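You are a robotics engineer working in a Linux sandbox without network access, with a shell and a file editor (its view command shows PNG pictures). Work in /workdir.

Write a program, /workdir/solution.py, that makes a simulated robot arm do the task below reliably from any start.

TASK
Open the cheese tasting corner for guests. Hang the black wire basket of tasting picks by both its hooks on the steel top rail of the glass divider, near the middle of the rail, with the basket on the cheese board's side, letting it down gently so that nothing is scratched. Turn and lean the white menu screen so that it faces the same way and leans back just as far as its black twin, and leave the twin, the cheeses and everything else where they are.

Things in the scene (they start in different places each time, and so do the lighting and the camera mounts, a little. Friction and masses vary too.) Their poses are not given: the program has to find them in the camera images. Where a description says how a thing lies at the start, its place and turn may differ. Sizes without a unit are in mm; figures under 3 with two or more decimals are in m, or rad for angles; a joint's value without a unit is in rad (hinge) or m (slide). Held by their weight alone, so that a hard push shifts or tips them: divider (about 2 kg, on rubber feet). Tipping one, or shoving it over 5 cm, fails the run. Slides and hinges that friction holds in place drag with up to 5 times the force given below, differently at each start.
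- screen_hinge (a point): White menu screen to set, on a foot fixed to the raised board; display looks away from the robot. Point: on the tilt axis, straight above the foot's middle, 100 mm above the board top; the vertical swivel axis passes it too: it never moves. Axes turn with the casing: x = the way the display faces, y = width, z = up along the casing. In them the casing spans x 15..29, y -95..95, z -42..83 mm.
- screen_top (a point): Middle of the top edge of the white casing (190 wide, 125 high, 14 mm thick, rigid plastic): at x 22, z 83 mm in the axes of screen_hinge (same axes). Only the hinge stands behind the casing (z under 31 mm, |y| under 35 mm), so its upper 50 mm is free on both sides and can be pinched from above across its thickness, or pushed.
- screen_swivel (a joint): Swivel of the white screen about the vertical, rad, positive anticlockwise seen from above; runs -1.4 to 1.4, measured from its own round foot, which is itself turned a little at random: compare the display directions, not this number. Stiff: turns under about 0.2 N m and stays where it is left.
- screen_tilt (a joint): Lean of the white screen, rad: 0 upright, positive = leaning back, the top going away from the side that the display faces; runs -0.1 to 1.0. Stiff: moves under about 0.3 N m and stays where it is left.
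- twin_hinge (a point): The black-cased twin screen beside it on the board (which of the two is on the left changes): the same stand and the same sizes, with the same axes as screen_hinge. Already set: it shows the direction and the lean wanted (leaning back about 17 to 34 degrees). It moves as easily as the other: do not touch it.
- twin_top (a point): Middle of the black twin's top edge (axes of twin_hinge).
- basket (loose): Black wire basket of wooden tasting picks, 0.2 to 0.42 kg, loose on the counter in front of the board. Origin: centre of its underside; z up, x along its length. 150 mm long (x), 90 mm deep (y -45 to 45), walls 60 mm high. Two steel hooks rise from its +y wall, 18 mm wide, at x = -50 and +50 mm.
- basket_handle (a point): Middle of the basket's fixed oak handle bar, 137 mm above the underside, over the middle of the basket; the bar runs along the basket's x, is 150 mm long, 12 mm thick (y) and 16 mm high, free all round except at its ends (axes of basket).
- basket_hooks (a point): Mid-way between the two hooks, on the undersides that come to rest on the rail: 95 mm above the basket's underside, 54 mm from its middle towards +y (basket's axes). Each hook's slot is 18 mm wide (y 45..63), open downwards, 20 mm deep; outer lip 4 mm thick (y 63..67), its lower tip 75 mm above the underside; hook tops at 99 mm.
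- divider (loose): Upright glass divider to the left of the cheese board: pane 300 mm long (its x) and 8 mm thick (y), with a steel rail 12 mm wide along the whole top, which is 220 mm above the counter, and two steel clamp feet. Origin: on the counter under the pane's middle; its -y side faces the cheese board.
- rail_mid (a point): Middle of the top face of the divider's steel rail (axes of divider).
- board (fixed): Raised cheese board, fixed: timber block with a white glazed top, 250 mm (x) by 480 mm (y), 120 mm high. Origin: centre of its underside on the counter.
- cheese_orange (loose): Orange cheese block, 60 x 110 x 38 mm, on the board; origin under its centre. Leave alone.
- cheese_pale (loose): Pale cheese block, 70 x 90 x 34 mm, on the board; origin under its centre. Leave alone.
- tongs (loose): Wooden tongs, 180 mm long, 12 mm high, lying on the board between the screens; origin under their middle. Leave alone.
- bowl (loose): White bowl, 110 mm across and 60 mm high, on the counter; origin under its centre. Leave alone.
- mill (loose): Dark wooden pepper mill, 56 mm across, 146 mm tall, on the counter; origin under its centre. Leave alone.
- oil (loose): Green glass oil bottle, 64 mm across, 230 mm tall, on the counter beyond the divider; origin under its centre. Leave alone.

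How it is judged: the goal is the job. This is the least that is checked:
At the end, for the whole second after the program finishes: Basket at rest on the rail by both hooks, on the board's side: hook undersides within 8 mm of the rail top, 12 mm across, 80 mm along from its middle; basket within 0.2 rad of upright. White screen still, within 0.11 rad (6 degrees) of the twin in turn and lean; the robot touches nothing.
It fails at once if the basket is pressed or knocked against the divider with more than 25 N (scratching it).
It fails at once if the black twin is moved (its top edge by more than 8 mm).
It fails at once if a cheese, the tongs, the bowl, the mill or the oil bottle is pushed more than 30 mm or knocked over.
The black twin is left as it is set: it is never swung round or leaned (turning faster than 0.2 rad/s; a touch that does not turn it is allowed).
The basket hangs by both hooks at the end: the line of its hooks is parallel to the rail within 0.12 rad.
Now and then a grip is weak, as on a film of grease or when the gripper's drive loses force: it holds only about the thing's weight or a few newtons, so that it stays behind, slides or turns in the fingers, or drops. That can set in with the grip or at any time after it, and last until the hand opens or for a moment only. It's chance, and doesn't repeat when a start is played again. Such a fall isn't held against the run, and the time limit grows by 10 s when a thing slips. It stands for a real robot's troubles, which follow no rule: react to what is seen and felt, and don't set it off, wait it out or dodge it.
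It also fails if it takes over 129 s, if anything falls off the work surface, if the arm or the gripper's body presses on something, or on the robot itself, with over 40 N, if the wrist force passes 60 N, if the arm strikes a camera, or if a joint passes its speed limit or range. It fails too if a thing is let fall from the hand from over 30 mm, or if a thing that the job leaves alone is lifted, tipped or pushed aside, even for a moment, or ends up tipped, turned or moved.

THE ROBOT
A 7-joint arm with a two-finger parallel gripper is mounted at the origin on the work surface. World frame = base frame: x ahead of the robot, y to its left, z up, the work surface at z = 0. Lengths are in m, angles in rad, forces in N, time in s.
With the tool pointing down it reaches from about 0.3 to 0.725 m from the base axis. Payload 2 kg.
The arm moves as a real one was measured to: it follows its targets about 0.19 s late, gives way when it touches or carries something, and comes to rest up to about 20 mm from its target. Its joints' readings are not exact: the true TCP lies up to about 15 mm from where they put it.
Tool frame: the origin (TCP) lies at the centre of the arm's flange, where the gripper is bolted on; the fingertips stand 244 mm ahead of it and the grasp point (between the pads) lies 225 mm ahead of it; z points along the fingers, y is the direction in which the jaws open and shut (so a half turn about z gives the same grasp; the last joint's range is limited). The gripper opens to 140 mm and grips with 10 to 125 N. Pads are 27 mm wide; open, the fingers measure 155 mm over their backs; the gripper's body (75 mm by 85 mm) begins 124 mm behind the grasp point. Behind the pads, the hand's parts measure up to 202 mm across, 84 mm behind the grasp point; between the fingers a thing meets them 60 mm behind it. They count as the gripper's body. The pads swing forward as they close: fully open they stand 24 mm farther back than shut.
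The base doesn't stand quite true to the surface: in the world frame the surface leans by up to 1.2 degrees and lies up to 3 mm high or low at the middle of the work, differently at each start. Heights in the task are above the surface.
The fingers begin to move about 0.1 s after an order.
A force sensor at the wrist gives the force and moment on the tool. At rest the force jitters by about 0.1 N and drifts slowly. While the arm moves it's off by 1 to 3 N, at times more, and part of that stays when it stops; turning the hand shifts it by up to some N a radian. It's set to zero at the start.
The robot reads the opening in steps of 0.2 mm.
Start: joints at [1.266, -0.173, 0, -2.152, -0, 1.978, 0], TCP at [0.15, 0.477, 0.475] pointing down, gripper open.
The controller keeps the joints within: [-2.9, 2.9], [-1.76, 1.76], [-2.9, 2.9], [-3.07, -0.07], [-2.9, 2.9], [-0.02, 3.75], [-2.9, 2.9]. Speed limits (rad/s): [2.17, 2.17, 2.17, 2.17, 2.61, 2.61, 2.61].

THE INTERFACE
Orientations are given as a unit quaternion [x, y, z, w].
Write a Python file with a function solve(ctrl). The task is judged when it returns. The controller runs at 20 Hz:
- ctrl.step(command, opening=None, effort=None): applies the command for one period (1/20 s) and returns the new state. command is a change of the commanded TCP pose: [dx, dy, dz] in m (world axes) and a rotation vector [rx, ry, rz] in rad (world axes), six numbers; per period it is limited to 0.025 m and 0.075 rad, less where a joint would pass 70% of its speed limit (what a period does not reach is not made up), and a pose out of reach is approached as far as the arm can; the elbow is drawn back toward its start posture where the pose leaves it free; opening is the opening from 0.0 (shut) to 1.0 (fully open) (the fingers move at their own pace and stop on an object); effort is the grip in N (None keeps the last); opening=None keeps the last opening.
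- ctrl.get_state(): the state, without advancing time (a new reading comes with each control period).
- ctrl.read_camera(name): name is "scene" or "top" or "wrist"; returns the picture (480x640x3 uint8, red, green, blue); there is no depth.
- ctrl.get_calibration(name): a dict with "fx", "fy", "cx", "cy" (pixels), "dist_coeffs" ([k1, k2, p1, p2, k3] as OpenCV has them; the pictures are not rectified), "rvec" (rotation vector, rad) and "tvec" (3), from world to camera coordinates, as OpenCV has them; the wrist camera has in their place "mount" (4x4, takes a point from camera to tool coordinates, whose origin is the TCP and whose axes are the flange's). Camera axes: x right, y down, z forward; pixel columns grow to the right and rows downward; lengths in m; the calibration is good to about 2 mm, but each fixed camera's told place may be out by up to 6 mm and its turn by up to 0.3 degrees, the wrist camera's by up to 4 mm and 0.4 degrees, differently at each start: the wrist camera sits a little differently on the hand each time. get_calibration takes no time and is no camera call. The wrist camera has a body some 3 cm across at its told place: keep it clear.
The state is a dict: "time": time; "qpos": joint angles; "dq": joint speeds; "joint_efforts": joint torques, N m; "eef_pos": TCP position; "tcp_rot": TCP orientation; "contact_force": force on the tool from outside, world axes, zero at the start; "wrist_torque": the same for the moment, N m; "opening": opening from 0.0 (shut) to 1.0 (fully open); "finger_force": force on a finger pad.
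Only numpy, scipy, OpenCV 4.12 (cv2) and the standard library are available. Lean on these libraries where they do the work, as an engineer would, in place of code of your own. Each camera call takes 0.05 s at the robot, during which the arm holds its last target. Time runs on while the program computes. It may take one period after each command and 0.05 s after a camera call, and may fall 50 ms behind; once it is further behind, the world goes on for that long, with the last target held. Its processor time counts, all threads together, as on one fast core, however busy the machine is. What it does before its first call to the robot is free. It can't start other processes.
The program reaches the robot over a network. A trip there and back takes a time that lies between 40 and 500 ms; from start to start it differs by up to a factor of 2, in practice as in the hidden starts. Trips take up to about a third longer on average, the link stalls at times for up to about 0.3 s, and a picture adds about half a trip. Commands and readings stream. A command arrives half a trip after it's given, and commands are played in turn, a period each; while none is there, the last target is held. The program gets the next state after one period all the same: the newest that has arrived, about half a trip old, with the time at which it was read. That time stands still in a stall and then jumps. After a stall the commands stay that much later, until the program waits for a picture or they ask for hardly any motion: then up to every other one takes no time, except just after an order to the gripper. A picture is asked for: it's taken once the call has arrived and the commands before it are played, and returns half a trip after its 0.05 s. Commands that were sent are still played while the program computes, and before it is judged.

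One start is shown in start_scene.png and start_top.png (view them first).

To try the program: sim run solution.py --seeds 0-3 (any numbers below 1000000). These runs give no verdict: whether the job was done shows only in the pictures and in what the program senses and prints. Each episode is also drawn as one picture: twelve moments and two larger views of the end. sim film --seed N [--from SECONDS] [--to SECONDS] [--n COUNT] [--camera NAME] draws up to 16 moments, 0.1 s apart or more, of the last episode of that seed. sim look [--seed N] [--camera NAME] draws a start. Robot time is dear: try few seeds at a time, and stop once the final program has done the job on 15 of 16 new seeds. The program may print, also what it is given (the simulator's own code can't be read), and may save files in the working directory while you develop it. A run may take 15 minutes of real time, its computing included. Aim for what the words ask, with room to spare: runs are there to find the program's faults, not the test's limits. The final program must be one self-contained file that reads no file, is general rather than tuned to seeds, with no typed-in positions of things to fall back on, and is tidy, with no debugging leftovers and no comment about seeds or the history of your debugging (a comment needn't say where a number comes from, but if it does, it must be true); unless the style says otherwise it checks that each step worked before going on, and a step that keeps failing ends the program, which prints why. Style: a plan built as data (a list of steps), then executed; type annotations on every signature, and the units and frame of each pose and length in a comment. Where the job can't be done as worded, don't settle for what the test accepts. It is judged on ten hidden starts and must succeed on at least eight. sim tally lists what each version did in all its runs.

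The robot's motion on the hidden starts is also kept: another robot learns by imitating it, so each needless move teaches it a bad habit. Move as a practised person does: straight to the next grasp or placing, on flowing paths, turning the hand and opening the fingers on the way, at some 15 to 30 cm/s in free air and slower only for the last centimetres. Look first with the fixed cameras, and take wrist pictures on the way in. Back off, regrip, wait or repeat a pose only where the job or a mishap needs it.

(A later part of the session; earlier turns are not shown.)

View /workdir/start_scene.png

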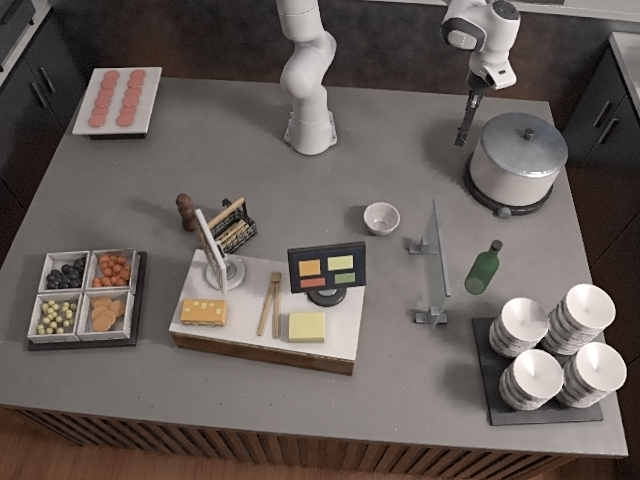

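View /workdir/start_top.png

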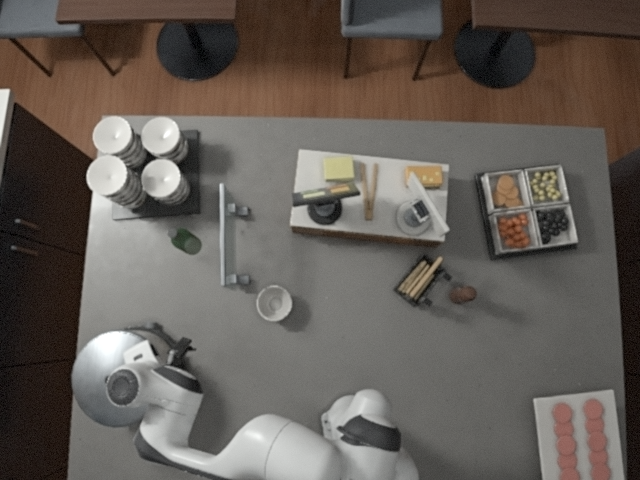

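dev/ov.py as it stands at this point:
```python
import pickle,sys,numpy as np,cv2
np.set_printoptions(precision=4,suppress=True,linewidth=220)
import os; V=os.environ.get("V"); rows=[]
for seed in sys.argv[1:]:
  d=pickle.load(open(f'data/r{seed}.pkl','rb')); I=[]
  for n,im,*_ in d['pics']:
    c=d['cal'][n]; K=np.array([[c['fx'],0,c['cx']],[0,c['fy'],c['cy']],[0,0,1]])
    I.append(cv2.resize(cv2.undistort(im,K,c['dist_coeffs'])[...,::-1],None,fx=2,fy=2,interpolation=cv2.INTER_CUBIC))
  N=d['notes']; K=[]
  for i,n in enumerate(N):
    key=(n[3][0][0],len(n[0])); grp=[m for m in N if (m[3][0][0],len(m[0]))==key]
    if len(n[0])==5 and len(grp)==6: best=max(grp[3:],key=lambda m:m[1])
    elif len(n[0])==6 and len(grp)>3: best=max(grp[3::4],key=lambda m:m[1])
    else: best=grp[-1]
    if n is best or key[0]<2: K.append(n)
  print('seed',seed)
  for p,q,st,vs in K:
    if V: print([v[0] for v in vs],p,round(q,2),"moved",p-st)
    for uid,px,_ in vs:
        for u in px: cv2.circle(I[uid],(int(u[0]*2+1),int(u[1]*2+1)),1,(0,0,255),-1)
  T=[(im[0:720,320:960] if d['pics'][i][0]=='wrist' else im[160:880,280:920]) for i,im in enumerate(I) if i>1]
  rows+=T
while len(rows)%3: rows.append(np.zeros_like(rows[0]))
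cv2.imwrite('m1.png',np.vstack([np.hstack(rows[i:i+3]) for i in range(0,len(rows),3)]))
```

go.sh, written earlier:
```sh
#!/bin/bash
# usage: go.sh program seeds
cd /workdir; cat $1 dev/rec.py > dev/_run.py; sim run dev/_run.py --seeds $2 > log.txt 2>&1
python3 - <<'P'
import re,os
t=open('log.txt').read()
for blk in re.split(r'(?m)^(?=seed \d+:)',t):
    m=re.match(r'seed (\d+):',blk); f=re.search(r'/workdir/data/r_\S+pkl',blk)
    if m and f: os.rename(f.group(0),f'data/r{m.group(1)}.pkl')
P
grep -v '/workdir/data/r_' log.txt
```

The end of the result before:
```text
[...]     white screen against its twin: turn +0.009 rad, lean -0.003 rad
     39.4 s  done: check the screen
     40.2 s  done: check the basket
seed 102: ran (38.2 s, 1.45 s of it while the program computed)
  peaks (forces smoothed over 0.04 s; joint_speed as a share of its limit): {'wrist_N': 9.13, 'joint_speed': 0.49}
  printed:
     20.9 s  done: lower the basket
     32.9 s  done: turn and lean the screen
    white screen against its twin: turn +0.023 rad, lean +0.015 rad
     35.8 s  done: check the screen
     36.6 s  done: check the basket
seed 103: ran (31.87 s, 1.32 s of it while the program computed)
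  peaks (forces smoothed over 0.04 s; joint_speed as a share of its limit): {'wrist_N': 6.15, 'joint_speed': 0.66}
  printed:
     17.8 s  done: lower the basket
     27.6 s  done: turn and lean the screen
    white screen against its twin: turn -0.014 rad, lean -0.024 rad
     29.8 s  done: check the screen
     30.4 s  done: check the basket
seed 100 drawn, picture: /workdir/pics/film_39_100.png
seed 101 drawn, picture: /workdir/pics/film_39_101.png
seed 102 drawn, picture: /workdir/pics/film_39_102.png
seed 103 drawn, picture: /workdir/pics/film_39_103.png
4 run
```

```bash
cd /workdir && sim film --seed 101 --from 16 --to 27 --n 12 --camera wrist
```

View /workdir/pics/film_39_101.png

```text
picture: /workdir/pics/part_1_101.png
```

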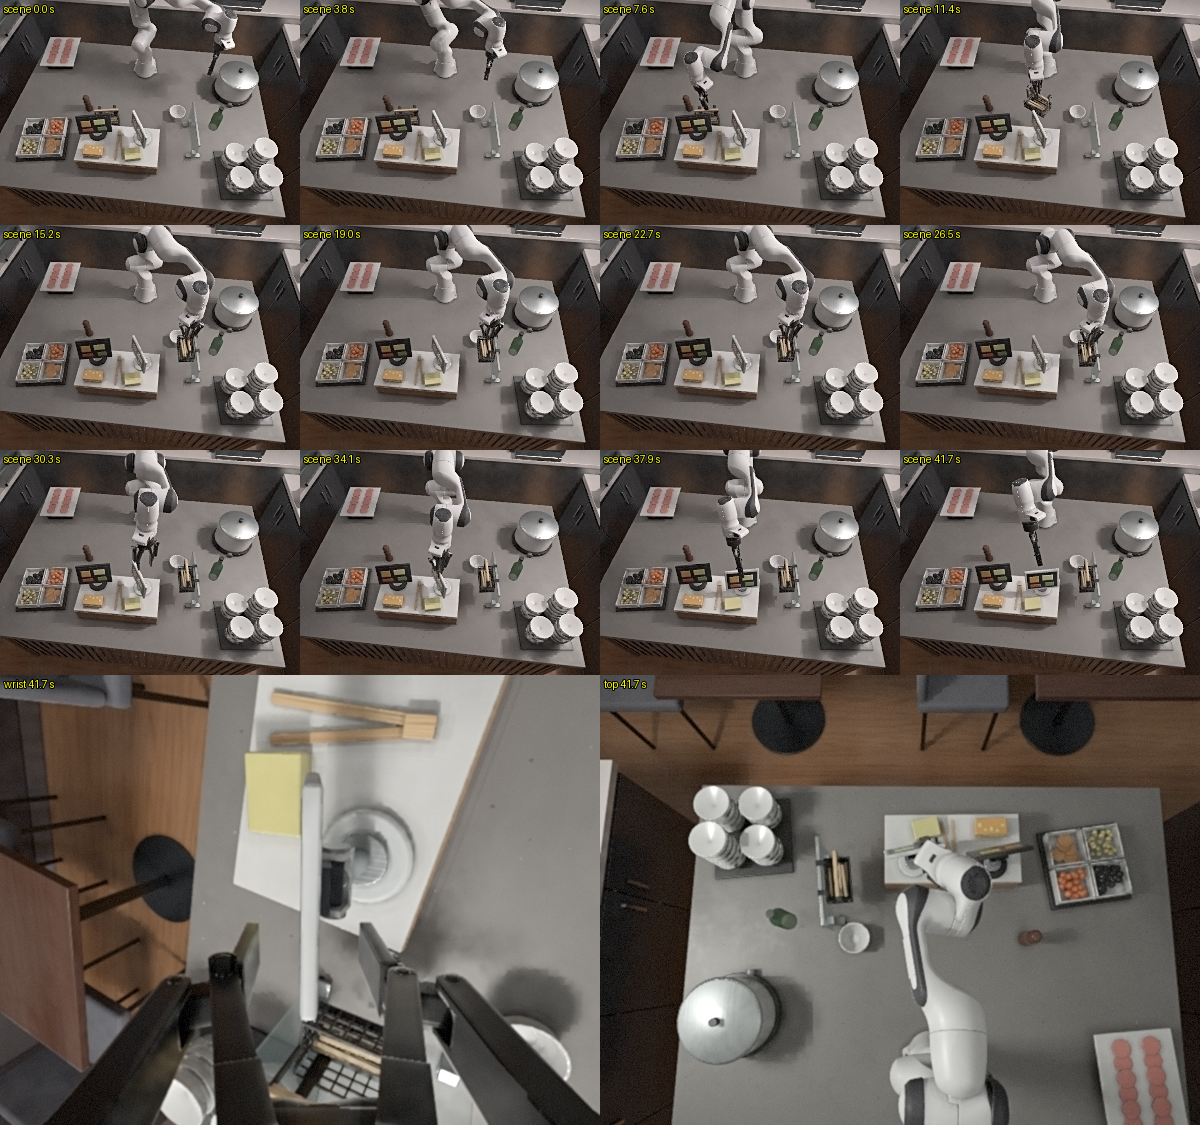

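View /workdir/pics/part_1_101.png

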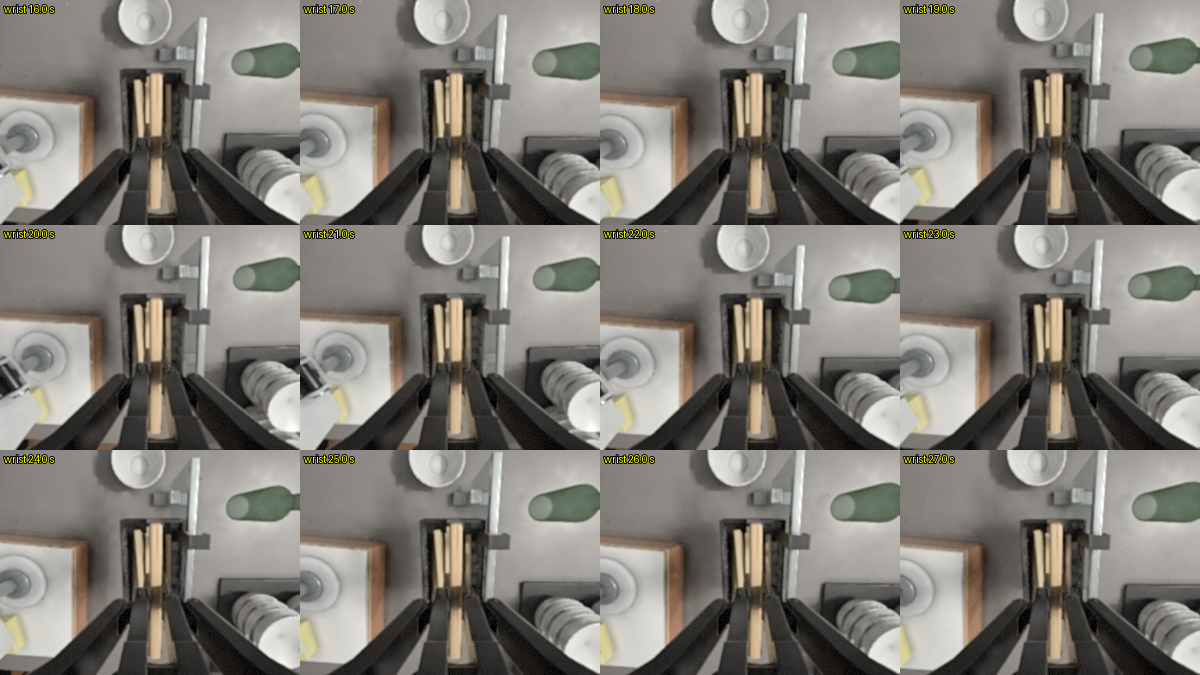

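```bash
cd /workdir && cat >> dev/rec.py <<'P'
TR=[]; NOTES_TR=TR
_low=Job.lower_basket
def _lower(j):
    t0=j.robot.tick; n=[0]
    def tick(g,s=False):
        t0(g,s); n[0]+=1
        if n[0]%4==0: TR.append('      %.1f %s F %s M %s'%(j.robot.state['time'],(j.hooks_at()*1e3).round(1),j.robot.force.round(1),j.robot.moment.round(2)))
    j.robot.tick=tick
    try: _low(j)
    finally:
        j.robot.tick=t0; print('   sight',round(j.sight,2)); print('\n'.join(TR)); TR.clear()
Job.lower_basket=_lower
np.set_printoptions(suppress=True)
PLAN[:]=[Step(s.name,_lower,s.retry_from) if s.action is _low else s for s in PLAN]
P
dev/go.sh solution.py 101 | grep -v 'done: \(su\|re\|gr\|ca\|si\)'; V=1 python3 dev/ov.py 101
```

```text
seed 101: ran (34.88 s, 1.37 s of it while the program computed)
  peaks (forces smoothed over 0.04 s; joint_speed as a share of its limit): {'wrist_N': 6.26, 'joint_speed': 0.57}
  printed:
       sight 0.32
          13.5 [  0.2 -29.8  46.   35.   61.6  -8.5] F [ 1.2  0.2 -3.4] M [-0.08  0.03  0.02]
          13.7 [  0.2 -29.9  46.   34.9  61.6  -8.5] F [ 1.2  0.2 -3.3] M [-0.08  0.03  0.02]
          13.9 [  0.3 -30.   46.   34.7  61.5  -9. ] F [ 1.1  0.2 -3.3] M [-0.07  0.04  0.02]
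          14.1 [  0.4 -30.1  45.5  33.7  60.9 -11.9] F [ 1.5 -0.2 -3.5] M [-0.1   0.02  0.02]
          14.3 [  0.3 -20.   45.7  18.7  53.1 -12.8] F [ 1.3 -0.6 -3.4] M [-0.15  0.05  0.01]
          14.5 [ 1.9 -6.8 46.2  8.4 33.1 -8.2] F [ 1.3 -0.1 -2.9] M [ 0.02  0.08 -0.01]
          14.7 [  1.3  -4.3  41.5   5.6  28.2 -11.2] F [ 1.   0.2 -2.8] M [-0.02  0.17  0.01]
          14.9 [  1.9  -5.8  36.9   3.6  27.8 -14.5] F [ 1.   0.1 -3.1] M [-0.06  0.12  0.  ]
          15.1 [  2.1  -7.3  34.7   1.3  26.6 -18.6] F [ 1.6 -0.  -3. ] M [-0.05  0.13  0.01]
          15.3 [  1.6  -9.3  34.5  -1.1  24.4 -22.3] F [ 1.3 -0.1 -2.8] M [-0.04  0.15  0.01]
          15.5 [  1.4 -10.7  34.5  -2.5  23.2 -25.2] F [ 1.3 -0.1 -3. ] M [-0.05  0.15  0.01]
          15.7 [  0.9  -9.8  34.8  -2.   22.5 -25.9] F [ 1.2  0.1 -3.1] M [-0.03  0.16  0.02]
          15.9 [  0.   -8.5  35.   -1.1  22.3 -26.1] F [ 1.   0.  -2.8] M [-0.01  0.16  0.01]
          16.1 [ -0.5  -7.9  34.9  -1.1  22.4 -26.6] F [ 1.2 -0.2 -3. ] M [-0.02  0.16  0.01]
          16.3 [ -0.7  -7.2  34.7  -0.8  22.3 -26.8] F [ 1.4 -0.2 -2.9] M [-0.01  0.16  0.01]
          16.5 [ -0.9  -6.6  34.6  -1.1  22.3 -27.1] F [ 1.4 -0.3 -2.9] M [-0.01  0.17  0.01]
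          16.7 [ -0.8  -6.7  34.5  -2.1  22.2 -27.3] F [ 1.4 -0.2 -2.9] M [-0.01  0.17  0.01]
          16.9 [ -0.7  -6.7  34.4  -3.   22.1 -27.6] F [ 1.7 -0.2 -3. ] M [-0.01  0.17  0.01]
          17.1 [ -0.6  -6.4  34.   -3.5  21.6 -27.5] F [ 1.6 -0.2 -2.9] M [-0.02  0.17  0.01]
          17.3 [ -0.7  -5.2  30.8  -2.3  20.7 -27.2] F [ 1.5 -0.1 -2.7] M [-0.02  0.16  0.01]
          17.5 [ -1.5  -3.6  25.3  -1.6  20.8 -27.5] F [ 1.3  0.  -2.9] M [-0.02  0.17  0.01]
          17.7 [ -2.2  -2.1  20.   -1.4  20.6 -27.6] F [ 1.5 -0.  -3.1] M [-0.02  0.17  0.01]
          17.9 [ -2.9  -0.8  14.9  -1.4  20.4 -27.8] F [ 1.6 -0.1 -2.9] M [-0.01  0.18  0.01]
          18.1 [ -3.1  -0.5  11.9  -1.5  20.5 -27.9] F [ 1.1 -0.3 -2.9] M [-0.    0.18  0.  ]
          18.3 [ -3.   -0.7   9.5  -2.3  20.1 -27.8] F [ 1.3 -0.2 -2.9] M [-0.01  0.17  0.01]
          18.5 [ -3.   -0.8   7.1  -2.7  20.  -27.8] F [ 1.2 -0.  -2.8] M [-0.01  0.17  0.01]
          18.7 [ -3.1  -0.8   4.9  -3.   19.9 -27.8] F [ 1.1 -0.3 -3.1] M [-0.01  0.17  0.  ]
          18.9 [ -3.2  -0.8   2.5  -3.3  19.8 -27.8] F [ 1.2 -0.3 -2.9] M [-0.01  0.17  0.01]
          19.1 [ -3.3  -0.9   0.2  -3.5  19.8 -27.9] F [ 1.4 -0.3 -3. ] M [-0.01  0.18  0.01]
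          19.3 [ -3.5  -0.9  -2.2  -3.8  19.7 -27.9] F [ 1.2 -0.4 -3.2] M [-0.    0.19  0.  ]
          19.5 [ -3.3  -0.9  -4.   -4.   18.9 -27.4] F [ 1.2 -0.3 -2.6] M [-0.    0.2   0.01]
          19.7 [ -2.5  -0.4  -4.2  -4.4  16.6 -26. ] F [ 1.  -0.4 -1.5] M [0.   0.24 0.02]
          19.9 [ -1.8   0.1  -4.5  -4.6  14.6 -24.7] F [ 0.6 -0.6 -0.2] M [-0.01  0.29  0.03]
          20.1 [ -1.2   0.4  -4.8  -4.8  12.8 -23.7] F [ 0.4 -0.7  1. ] M [-0.01  0.32  0.03]
     20.1 s  done: lower the basket
       hooks [ -1.2   0.4  -4.8  -4.8  12.8 -23.7] F [ 0.4 -0.7  1. ] trip 0.43
     30.1 s  done: turn and lean the screen
    white screen against its twin: turn +0.013 rad, lean -0.003 rad
     32.6 s  done: check the screen
     33.4 s  done: check the basket
seed 101 drawn, picture: /workdir/pics/film_40_101.png
1 run
seed 101
[0] [ 0.7133 -0.0738 -0.      0.0155] 0.77 moved [ 0.0023 -0.0018 -0.      0.0155]
[1] [ 0.7132 -0.075   0.      0.0201] 0.91 moved [ 0.0022 -0.      0.      0.0001]
[0] [ 0.6539 -0.2111  0.2205  0.2138  0.4556] 0.86 moved [ 0.0003  0.0014  0.0005 -0.0162  0.0056]
[0] [ 0.6542 -0.2188  0.2323  0.2072  0.4461] 0.96 moved [ 0.0002 -0.0076  0.0123 -0.0066 -0.0095]
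[0, 1] [ 0.6604  0.055   0.2322 -1.0492  0.1378] 0.74 moved [ 0.0016 -0.0077  0.0122 -0.0092 -0.0122]
[0, 1] [0.5733 0.3657 0.2314 0.1108] 0.76 moved [ 0.0101 -0.0072  0.0114 -0.0092]
[0, 1] [ 0.4951 -0.1959  0.0004 -1.3729] 0.69 moved [0.0037 0.0015 0.0004 0.0271]
[2] [ 0.0014 -0.0078  0.0083 -0.0187  0.032  -0.0262] 0.62 moved [ 0.0001 -0.0003  0.0003 -0.0024 -0.0042 -0.0026]
[3] [ 0.0036  0.0007 -0.0025  0.0073  0.0655 -0.0158] 0.67 moved [-0.     -0.0001 -0.0001 -0.0009 -0.0018  0.0022]
[3] [0.5741 0.3633 0.2314 0.103 ] 0.57 moved [ 0.0005  0.     -0.      0.0021]
[4] [0.6642 0.0555 0.2303 0.2202 0.4434] 0.62 moved [ 0.0004 -0.     -0.0005  1.2663  0.3056]
[5] [0.6574 0.0635 0.22   0.2203 0.4351] 0.94 moved [0.0012 0.0004 0.     0.0029 0.0398]
[6] [0.6575 0.0636 0.22   0.2202 0.4434] 0.96 moved [0.0013 0.0004 0.     0.0039 0.0415]
[7] [ 0.5729  0.3207  0.1214  0.1055 -0.0472  0.0639] 0.86 moved [ 0.0009  0.0063 -0.0027 -0.0374 -0.0472  0.0639]
```

```bash
cd /workdir && sim run solution.py --seeds 104-109 | grep -v 'done: \(su\|re\|gr\|ca\|si\|tu\|check the s\)\|printed'; sim tally | tail -3
```

```text
seed 104: ran (33.21 s, 1.68 s of it while the program computed)
  peaks (forces smoothed over 0.04 s; joint_speed as a share of its limit): {'wrist_N': 7.19, 'joint_speed': 0.41}
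     18.9 s  done: lower the basket
    white screen against its twin: turn -0.009 rad, lean -0.002 rad
     31.8 s  done: check the basket
seed 105: ran (33.37 s, 1.62 s of it while the program computed)
  peaks (forces smoothed over 0.04 s; joint_speed as a share of its limit): {'wrist_N': 7.19, 'joint_speed': 0.66}
     19.1 s  done: lower the basket
    white screen against its twin: turn +0.010 rad, lean -0.001 rad
     31.8 s  done: check the basket
seed 106: ran (32.87 s, 1.27 s of it while the program computed)
  peaks (forces smoothed over 0.04 s; joint_speed as a share of its limit): {'wrist_N': 7.54, 'joint_speed': 0.47}
     17.4 s  done: lower the basket
    white screen against its twin: turn +0.014 rad, lean -0.019 rad
     31.4 s  done: check the basket
seed 107: ran (33.79 s, 1.72 s of it while the program computed)
  peaks (forces smoothed over 0.04 s; joint_speed as a share of its limit): {'wrist_N': 5.71, 'joint_speed': 0.55}
     19.3 s  done: lower the basket
    white screen against its twin: turn -0.036 rad, lean +0.008 rad
     32.3 s  done: check the basket
seed 108: ran (31.41 s, 1.35 s of it while the program computed)
  peaks (forces smoothed over 0.04 s; joint_speed as a share of its limit): {'wrist_N': 6.58, 'joint_speed': 0.69}
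     17.6 s  done: lower the basket
    white screen against its twin: turn +0.038 rad, lean -0.001 rad
     29.9 s  done: check the basket
seed 109: ran (39.88 s, 1.57 s of it while the program computed)
  peaks (forces smoothed over 0.04 s; joint_speed as a share of its limit): {'wrist_N': 6.64, 'joint_speed': 0.4}
     22.1 s  done: lower the basket
    white screen against its twin: turn -0.036 rad, lean +0.033 rad
     38.3 s  done: check the basket
seed 104 drawn, picture: /workdir/pics/film_46_104.png
seed 105 drawn, picture: /workdir/pics/film_46_105.png
seed 106 drawn, picture: /workdir/pics/film_46_106.png
seed 107 drawn, picture: /workdir/pics/film_46_107.png
seed 108 drawn, picture: /workdir/pics/film_46_108.png
seed 109 drawn, picture: /workdir/pics/film_46_109.png
6 run
version 11, dev/_run.py: 1 runs, on seeds 14; peak wrist force 7 N, highest fall 84 mm, largest shift of a thing to be left alone 25 mm
version 12, solution.py as it stands: 10 runs, on seeds 100-109; peak wrist force 9 N, highest fall 1 mm, largest shift of a thing to be left alone 0 mm
version 13, dev/_run.py: 1 runs, on seeds 101; peak wrist force 6 N, highest fall 0 mm, largest shift of a thing to be left alone 0 mm
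```

```bash
cd /workdir && sim run solution.py --seeds 110-115 | grep -v 'done: \(su\|re\|gr\|ca\|si\|tu\|check the s\)\|printed'; sim tally | tail -3
```

```text
seed 110: ran (31.9 s, 1.43 s of it while the program computed)
  peaks (forces smoothed over 0.04 s; joint_speed as a share of its limit): {'wrist_N': 6.42, 'joint_speed': 0.56}
     17.3 s  done: lower the basket
    white screen against its twin: turn +0.035 rad, lean -0.009 rad
     30.5 s  done: check the basket
seed 111: ran (34.63 s, 1.54 s of it while the program computed)
  peaks (forces smoothed over 0.04 s; joint_speed as a share of its limit): {'wrist_N': 9.59, 'joint_speed': 0.54}
     18.8 s  done: lower the basket
    white screen against its twin: turn -0.038 rad, lean +0.014 rad
     33.2 s  done: check the basket
seed 112: ran (30.66 s, 1.33 s of it while the program computed)
  peaks (forces smoothed over 0.04 s; joint_speed as a share of its limit): {'wrist_N': 10.1, 'joint_speed': 0.39}
     16.6 s  done: lower the basket
    white screen against its twin: turn -0.002 rad, lean -0.015 rad
     29.2 s  done: check the basket
seed 113: ran (34.77 s, 1.35 s of it while the program computed)
  peaks (forces smoothed over 0.04 s; joint_speed as a share of its limit): {'wrist_N': 8.16, 'joint_speed': 0.48}
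     20.0 s  done: lower the basket
    white screen against its twin: turn -0.008 rad, lean -0.001 rad
     33.3 s  done: check the basket
seed 114: ran (32.37 s, 1.24 s of it while the program computed)
  peaks (forces smoothed over 0.04 s; joint_speed as a share of its limit): {'wrist_N': 7.32, 'joint_speed': 0.43}
     17.8 s  done: lower the basket
    white screen against its twin: turn -0.024 rad, lean +0.018 rad
     30.9 s  done: check the basket
seed 115: ran (36.59 s, 1.33 s of it while the program computed)
  peaks (forces smoothed over 0.04 s; joint_speed as a share of its limit): {'wrist_N': 6.83, 'joint_speed': 0.42}
     20.8 s  done: lower the basket
    white screen against its twin: turn -0.014 rad, lean +0.025 rad
     35.1 s  done: check the basket
seed 110 drawn, picture: /workdir/pics/film_52_110.png
seed 111 drawn, picture: /workdir/pics/film_52_111.png
seed 112 drawn, picture: /workdir/pics/film_52_112.png
seed 113 drawn, picture: /workdir/pics/film_52_113.png
seed 114 drawn, picture: /workdir/pics/film_52_114.png
seed 115 drawn, picture: /workdir/pics/film_52_115.png
6 run
version 11, dev/_run.py: 1 runs, on seeds 14; peak wrist force 7 N, highest fall 84 mm, largest shift of a thing to be left alone 25 mm
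version 12, solution.py as it stands: 16 runs, on seeds 100-115; peak wrist force 10 N, highest fall 1 mm, largest shift of a thing to be left alone 0 mm
version 13, dev/_run.py: 1 runs, on seeds 101; peak wrist force 6 N, highest fall 0 mm, largest shift of a thing to be left alone 0 mm
```

```bash
cd /workdir && python3 - <<'P'
import cv2,numpy as np
T=[]
for s in range(100,116):
    n=39 if s<104 else 46 if s<110 else 52
    im=cv2.imread(f'pics/film_{n}_{s}.png')
    a=cv2.resize(im[520:640,950:1150],(400,240),interpolation=cv2.INTER_CUBIC)
    b=cv2.resize(im[780:980,760:1094],(400,240),interpolation=cv2.INTER_CUBIC)
    t=np.vstack([a,b]); cv2.putText(t,str(s),(5,20),0,.7,(0,255,255),2); T.append(t)
cv2.imwrite('m1.png',np.vstack([np.hstack(T[i:i+4]) for i in range(0,16,4)]))
P
grep -n -i 'seed\|debug\|todo' solution.py
```

View /workdir/m1.png

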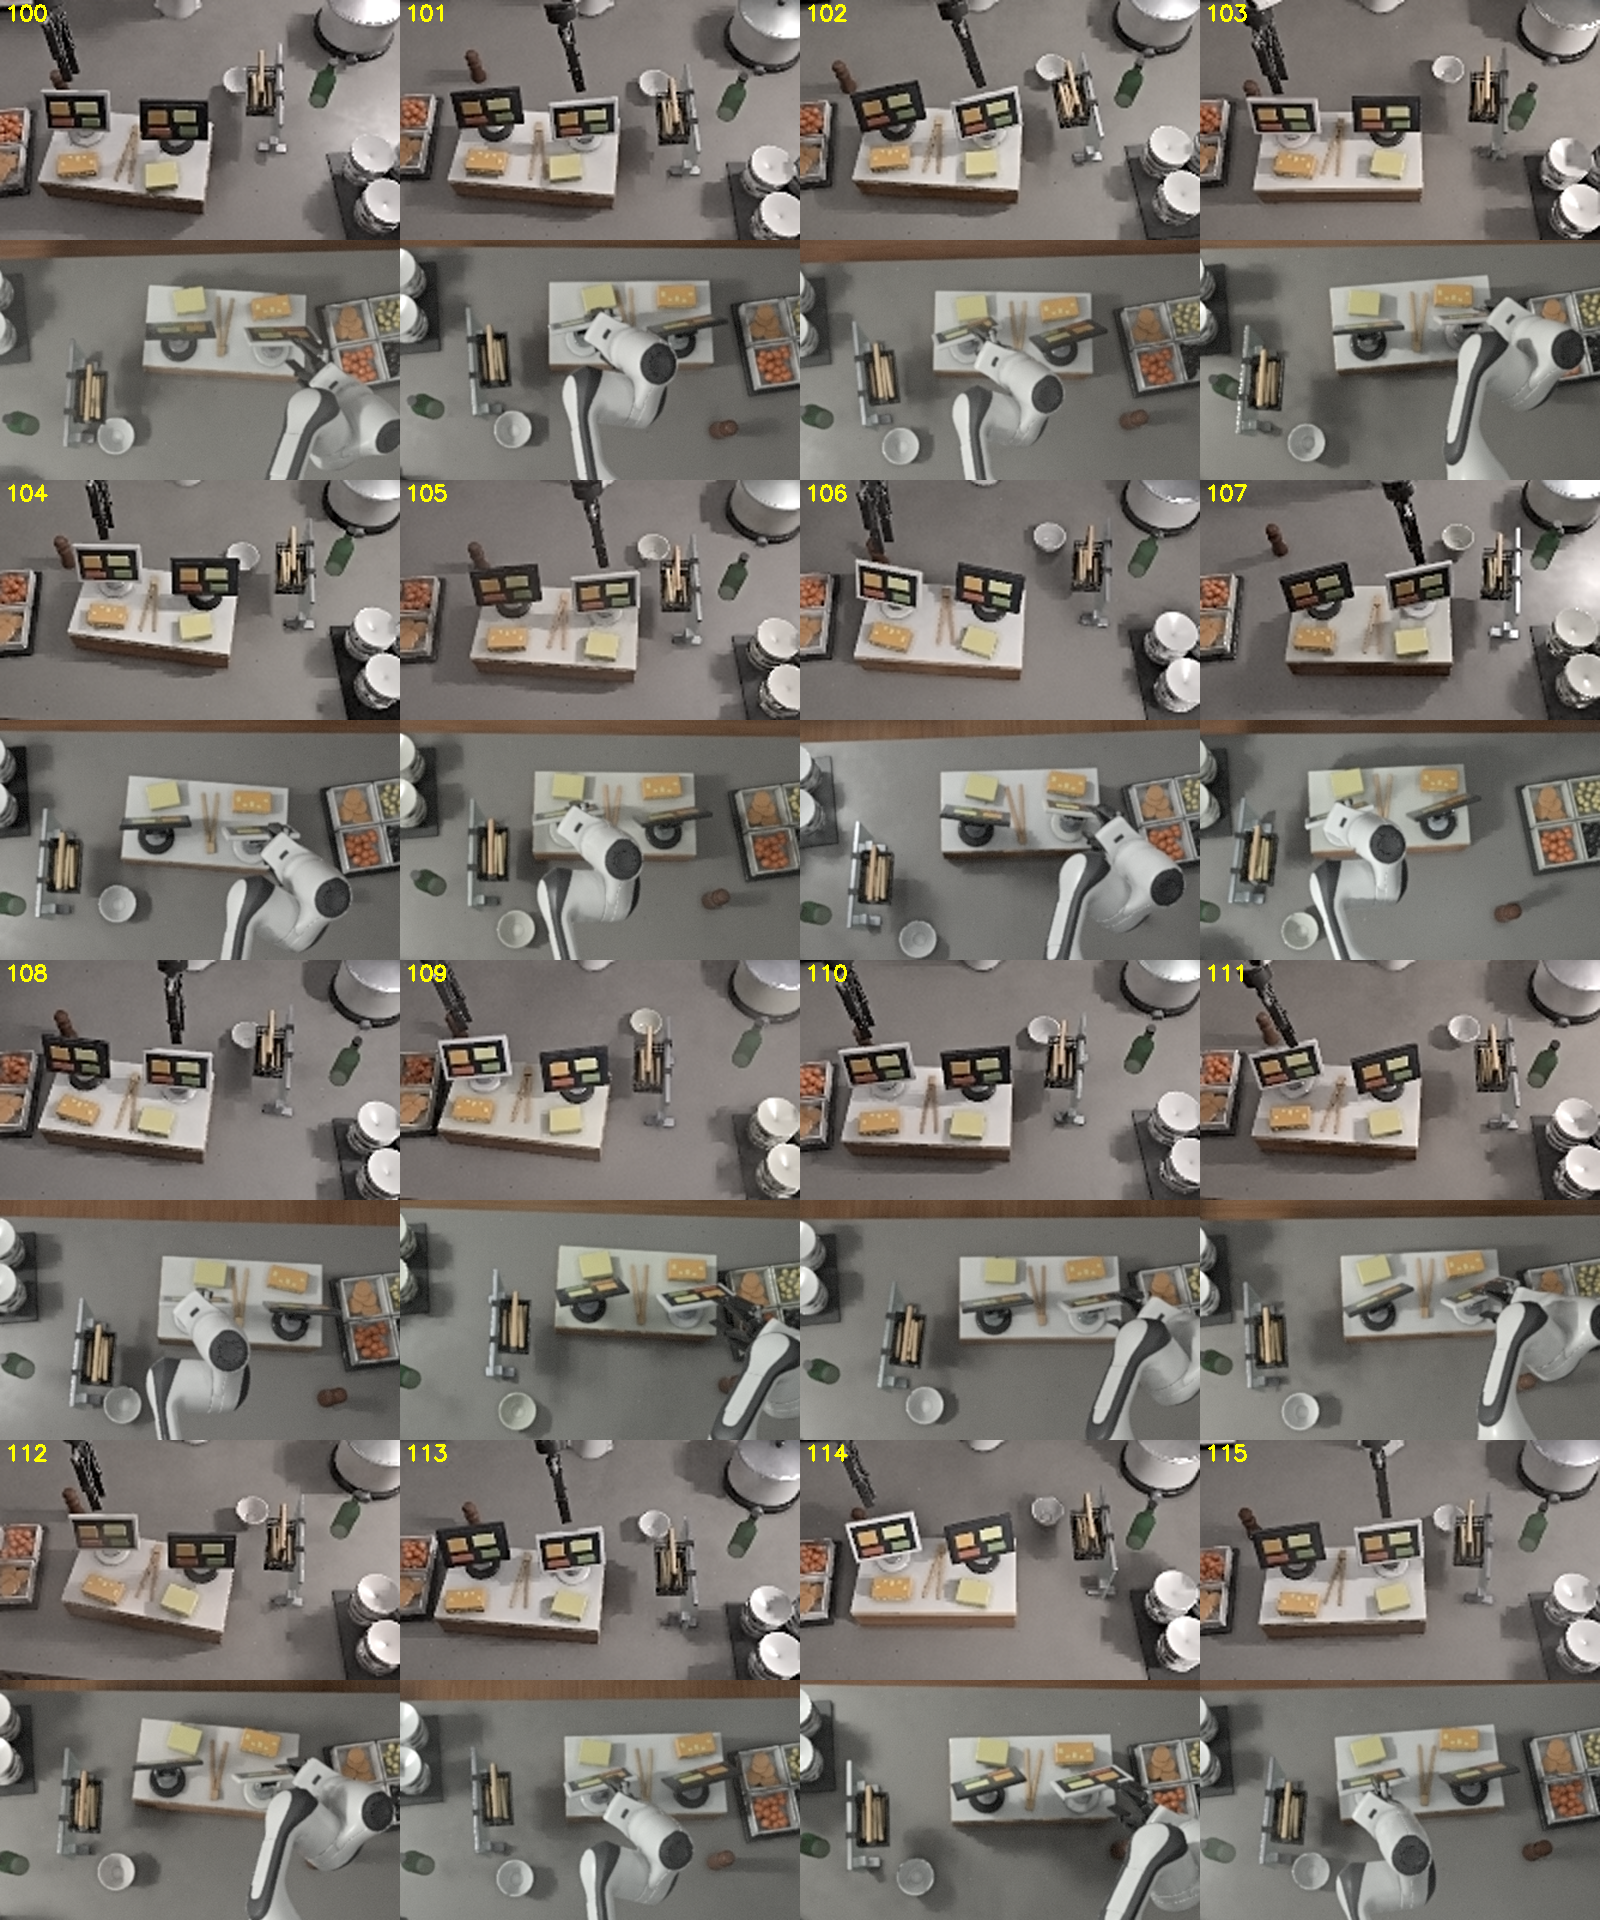

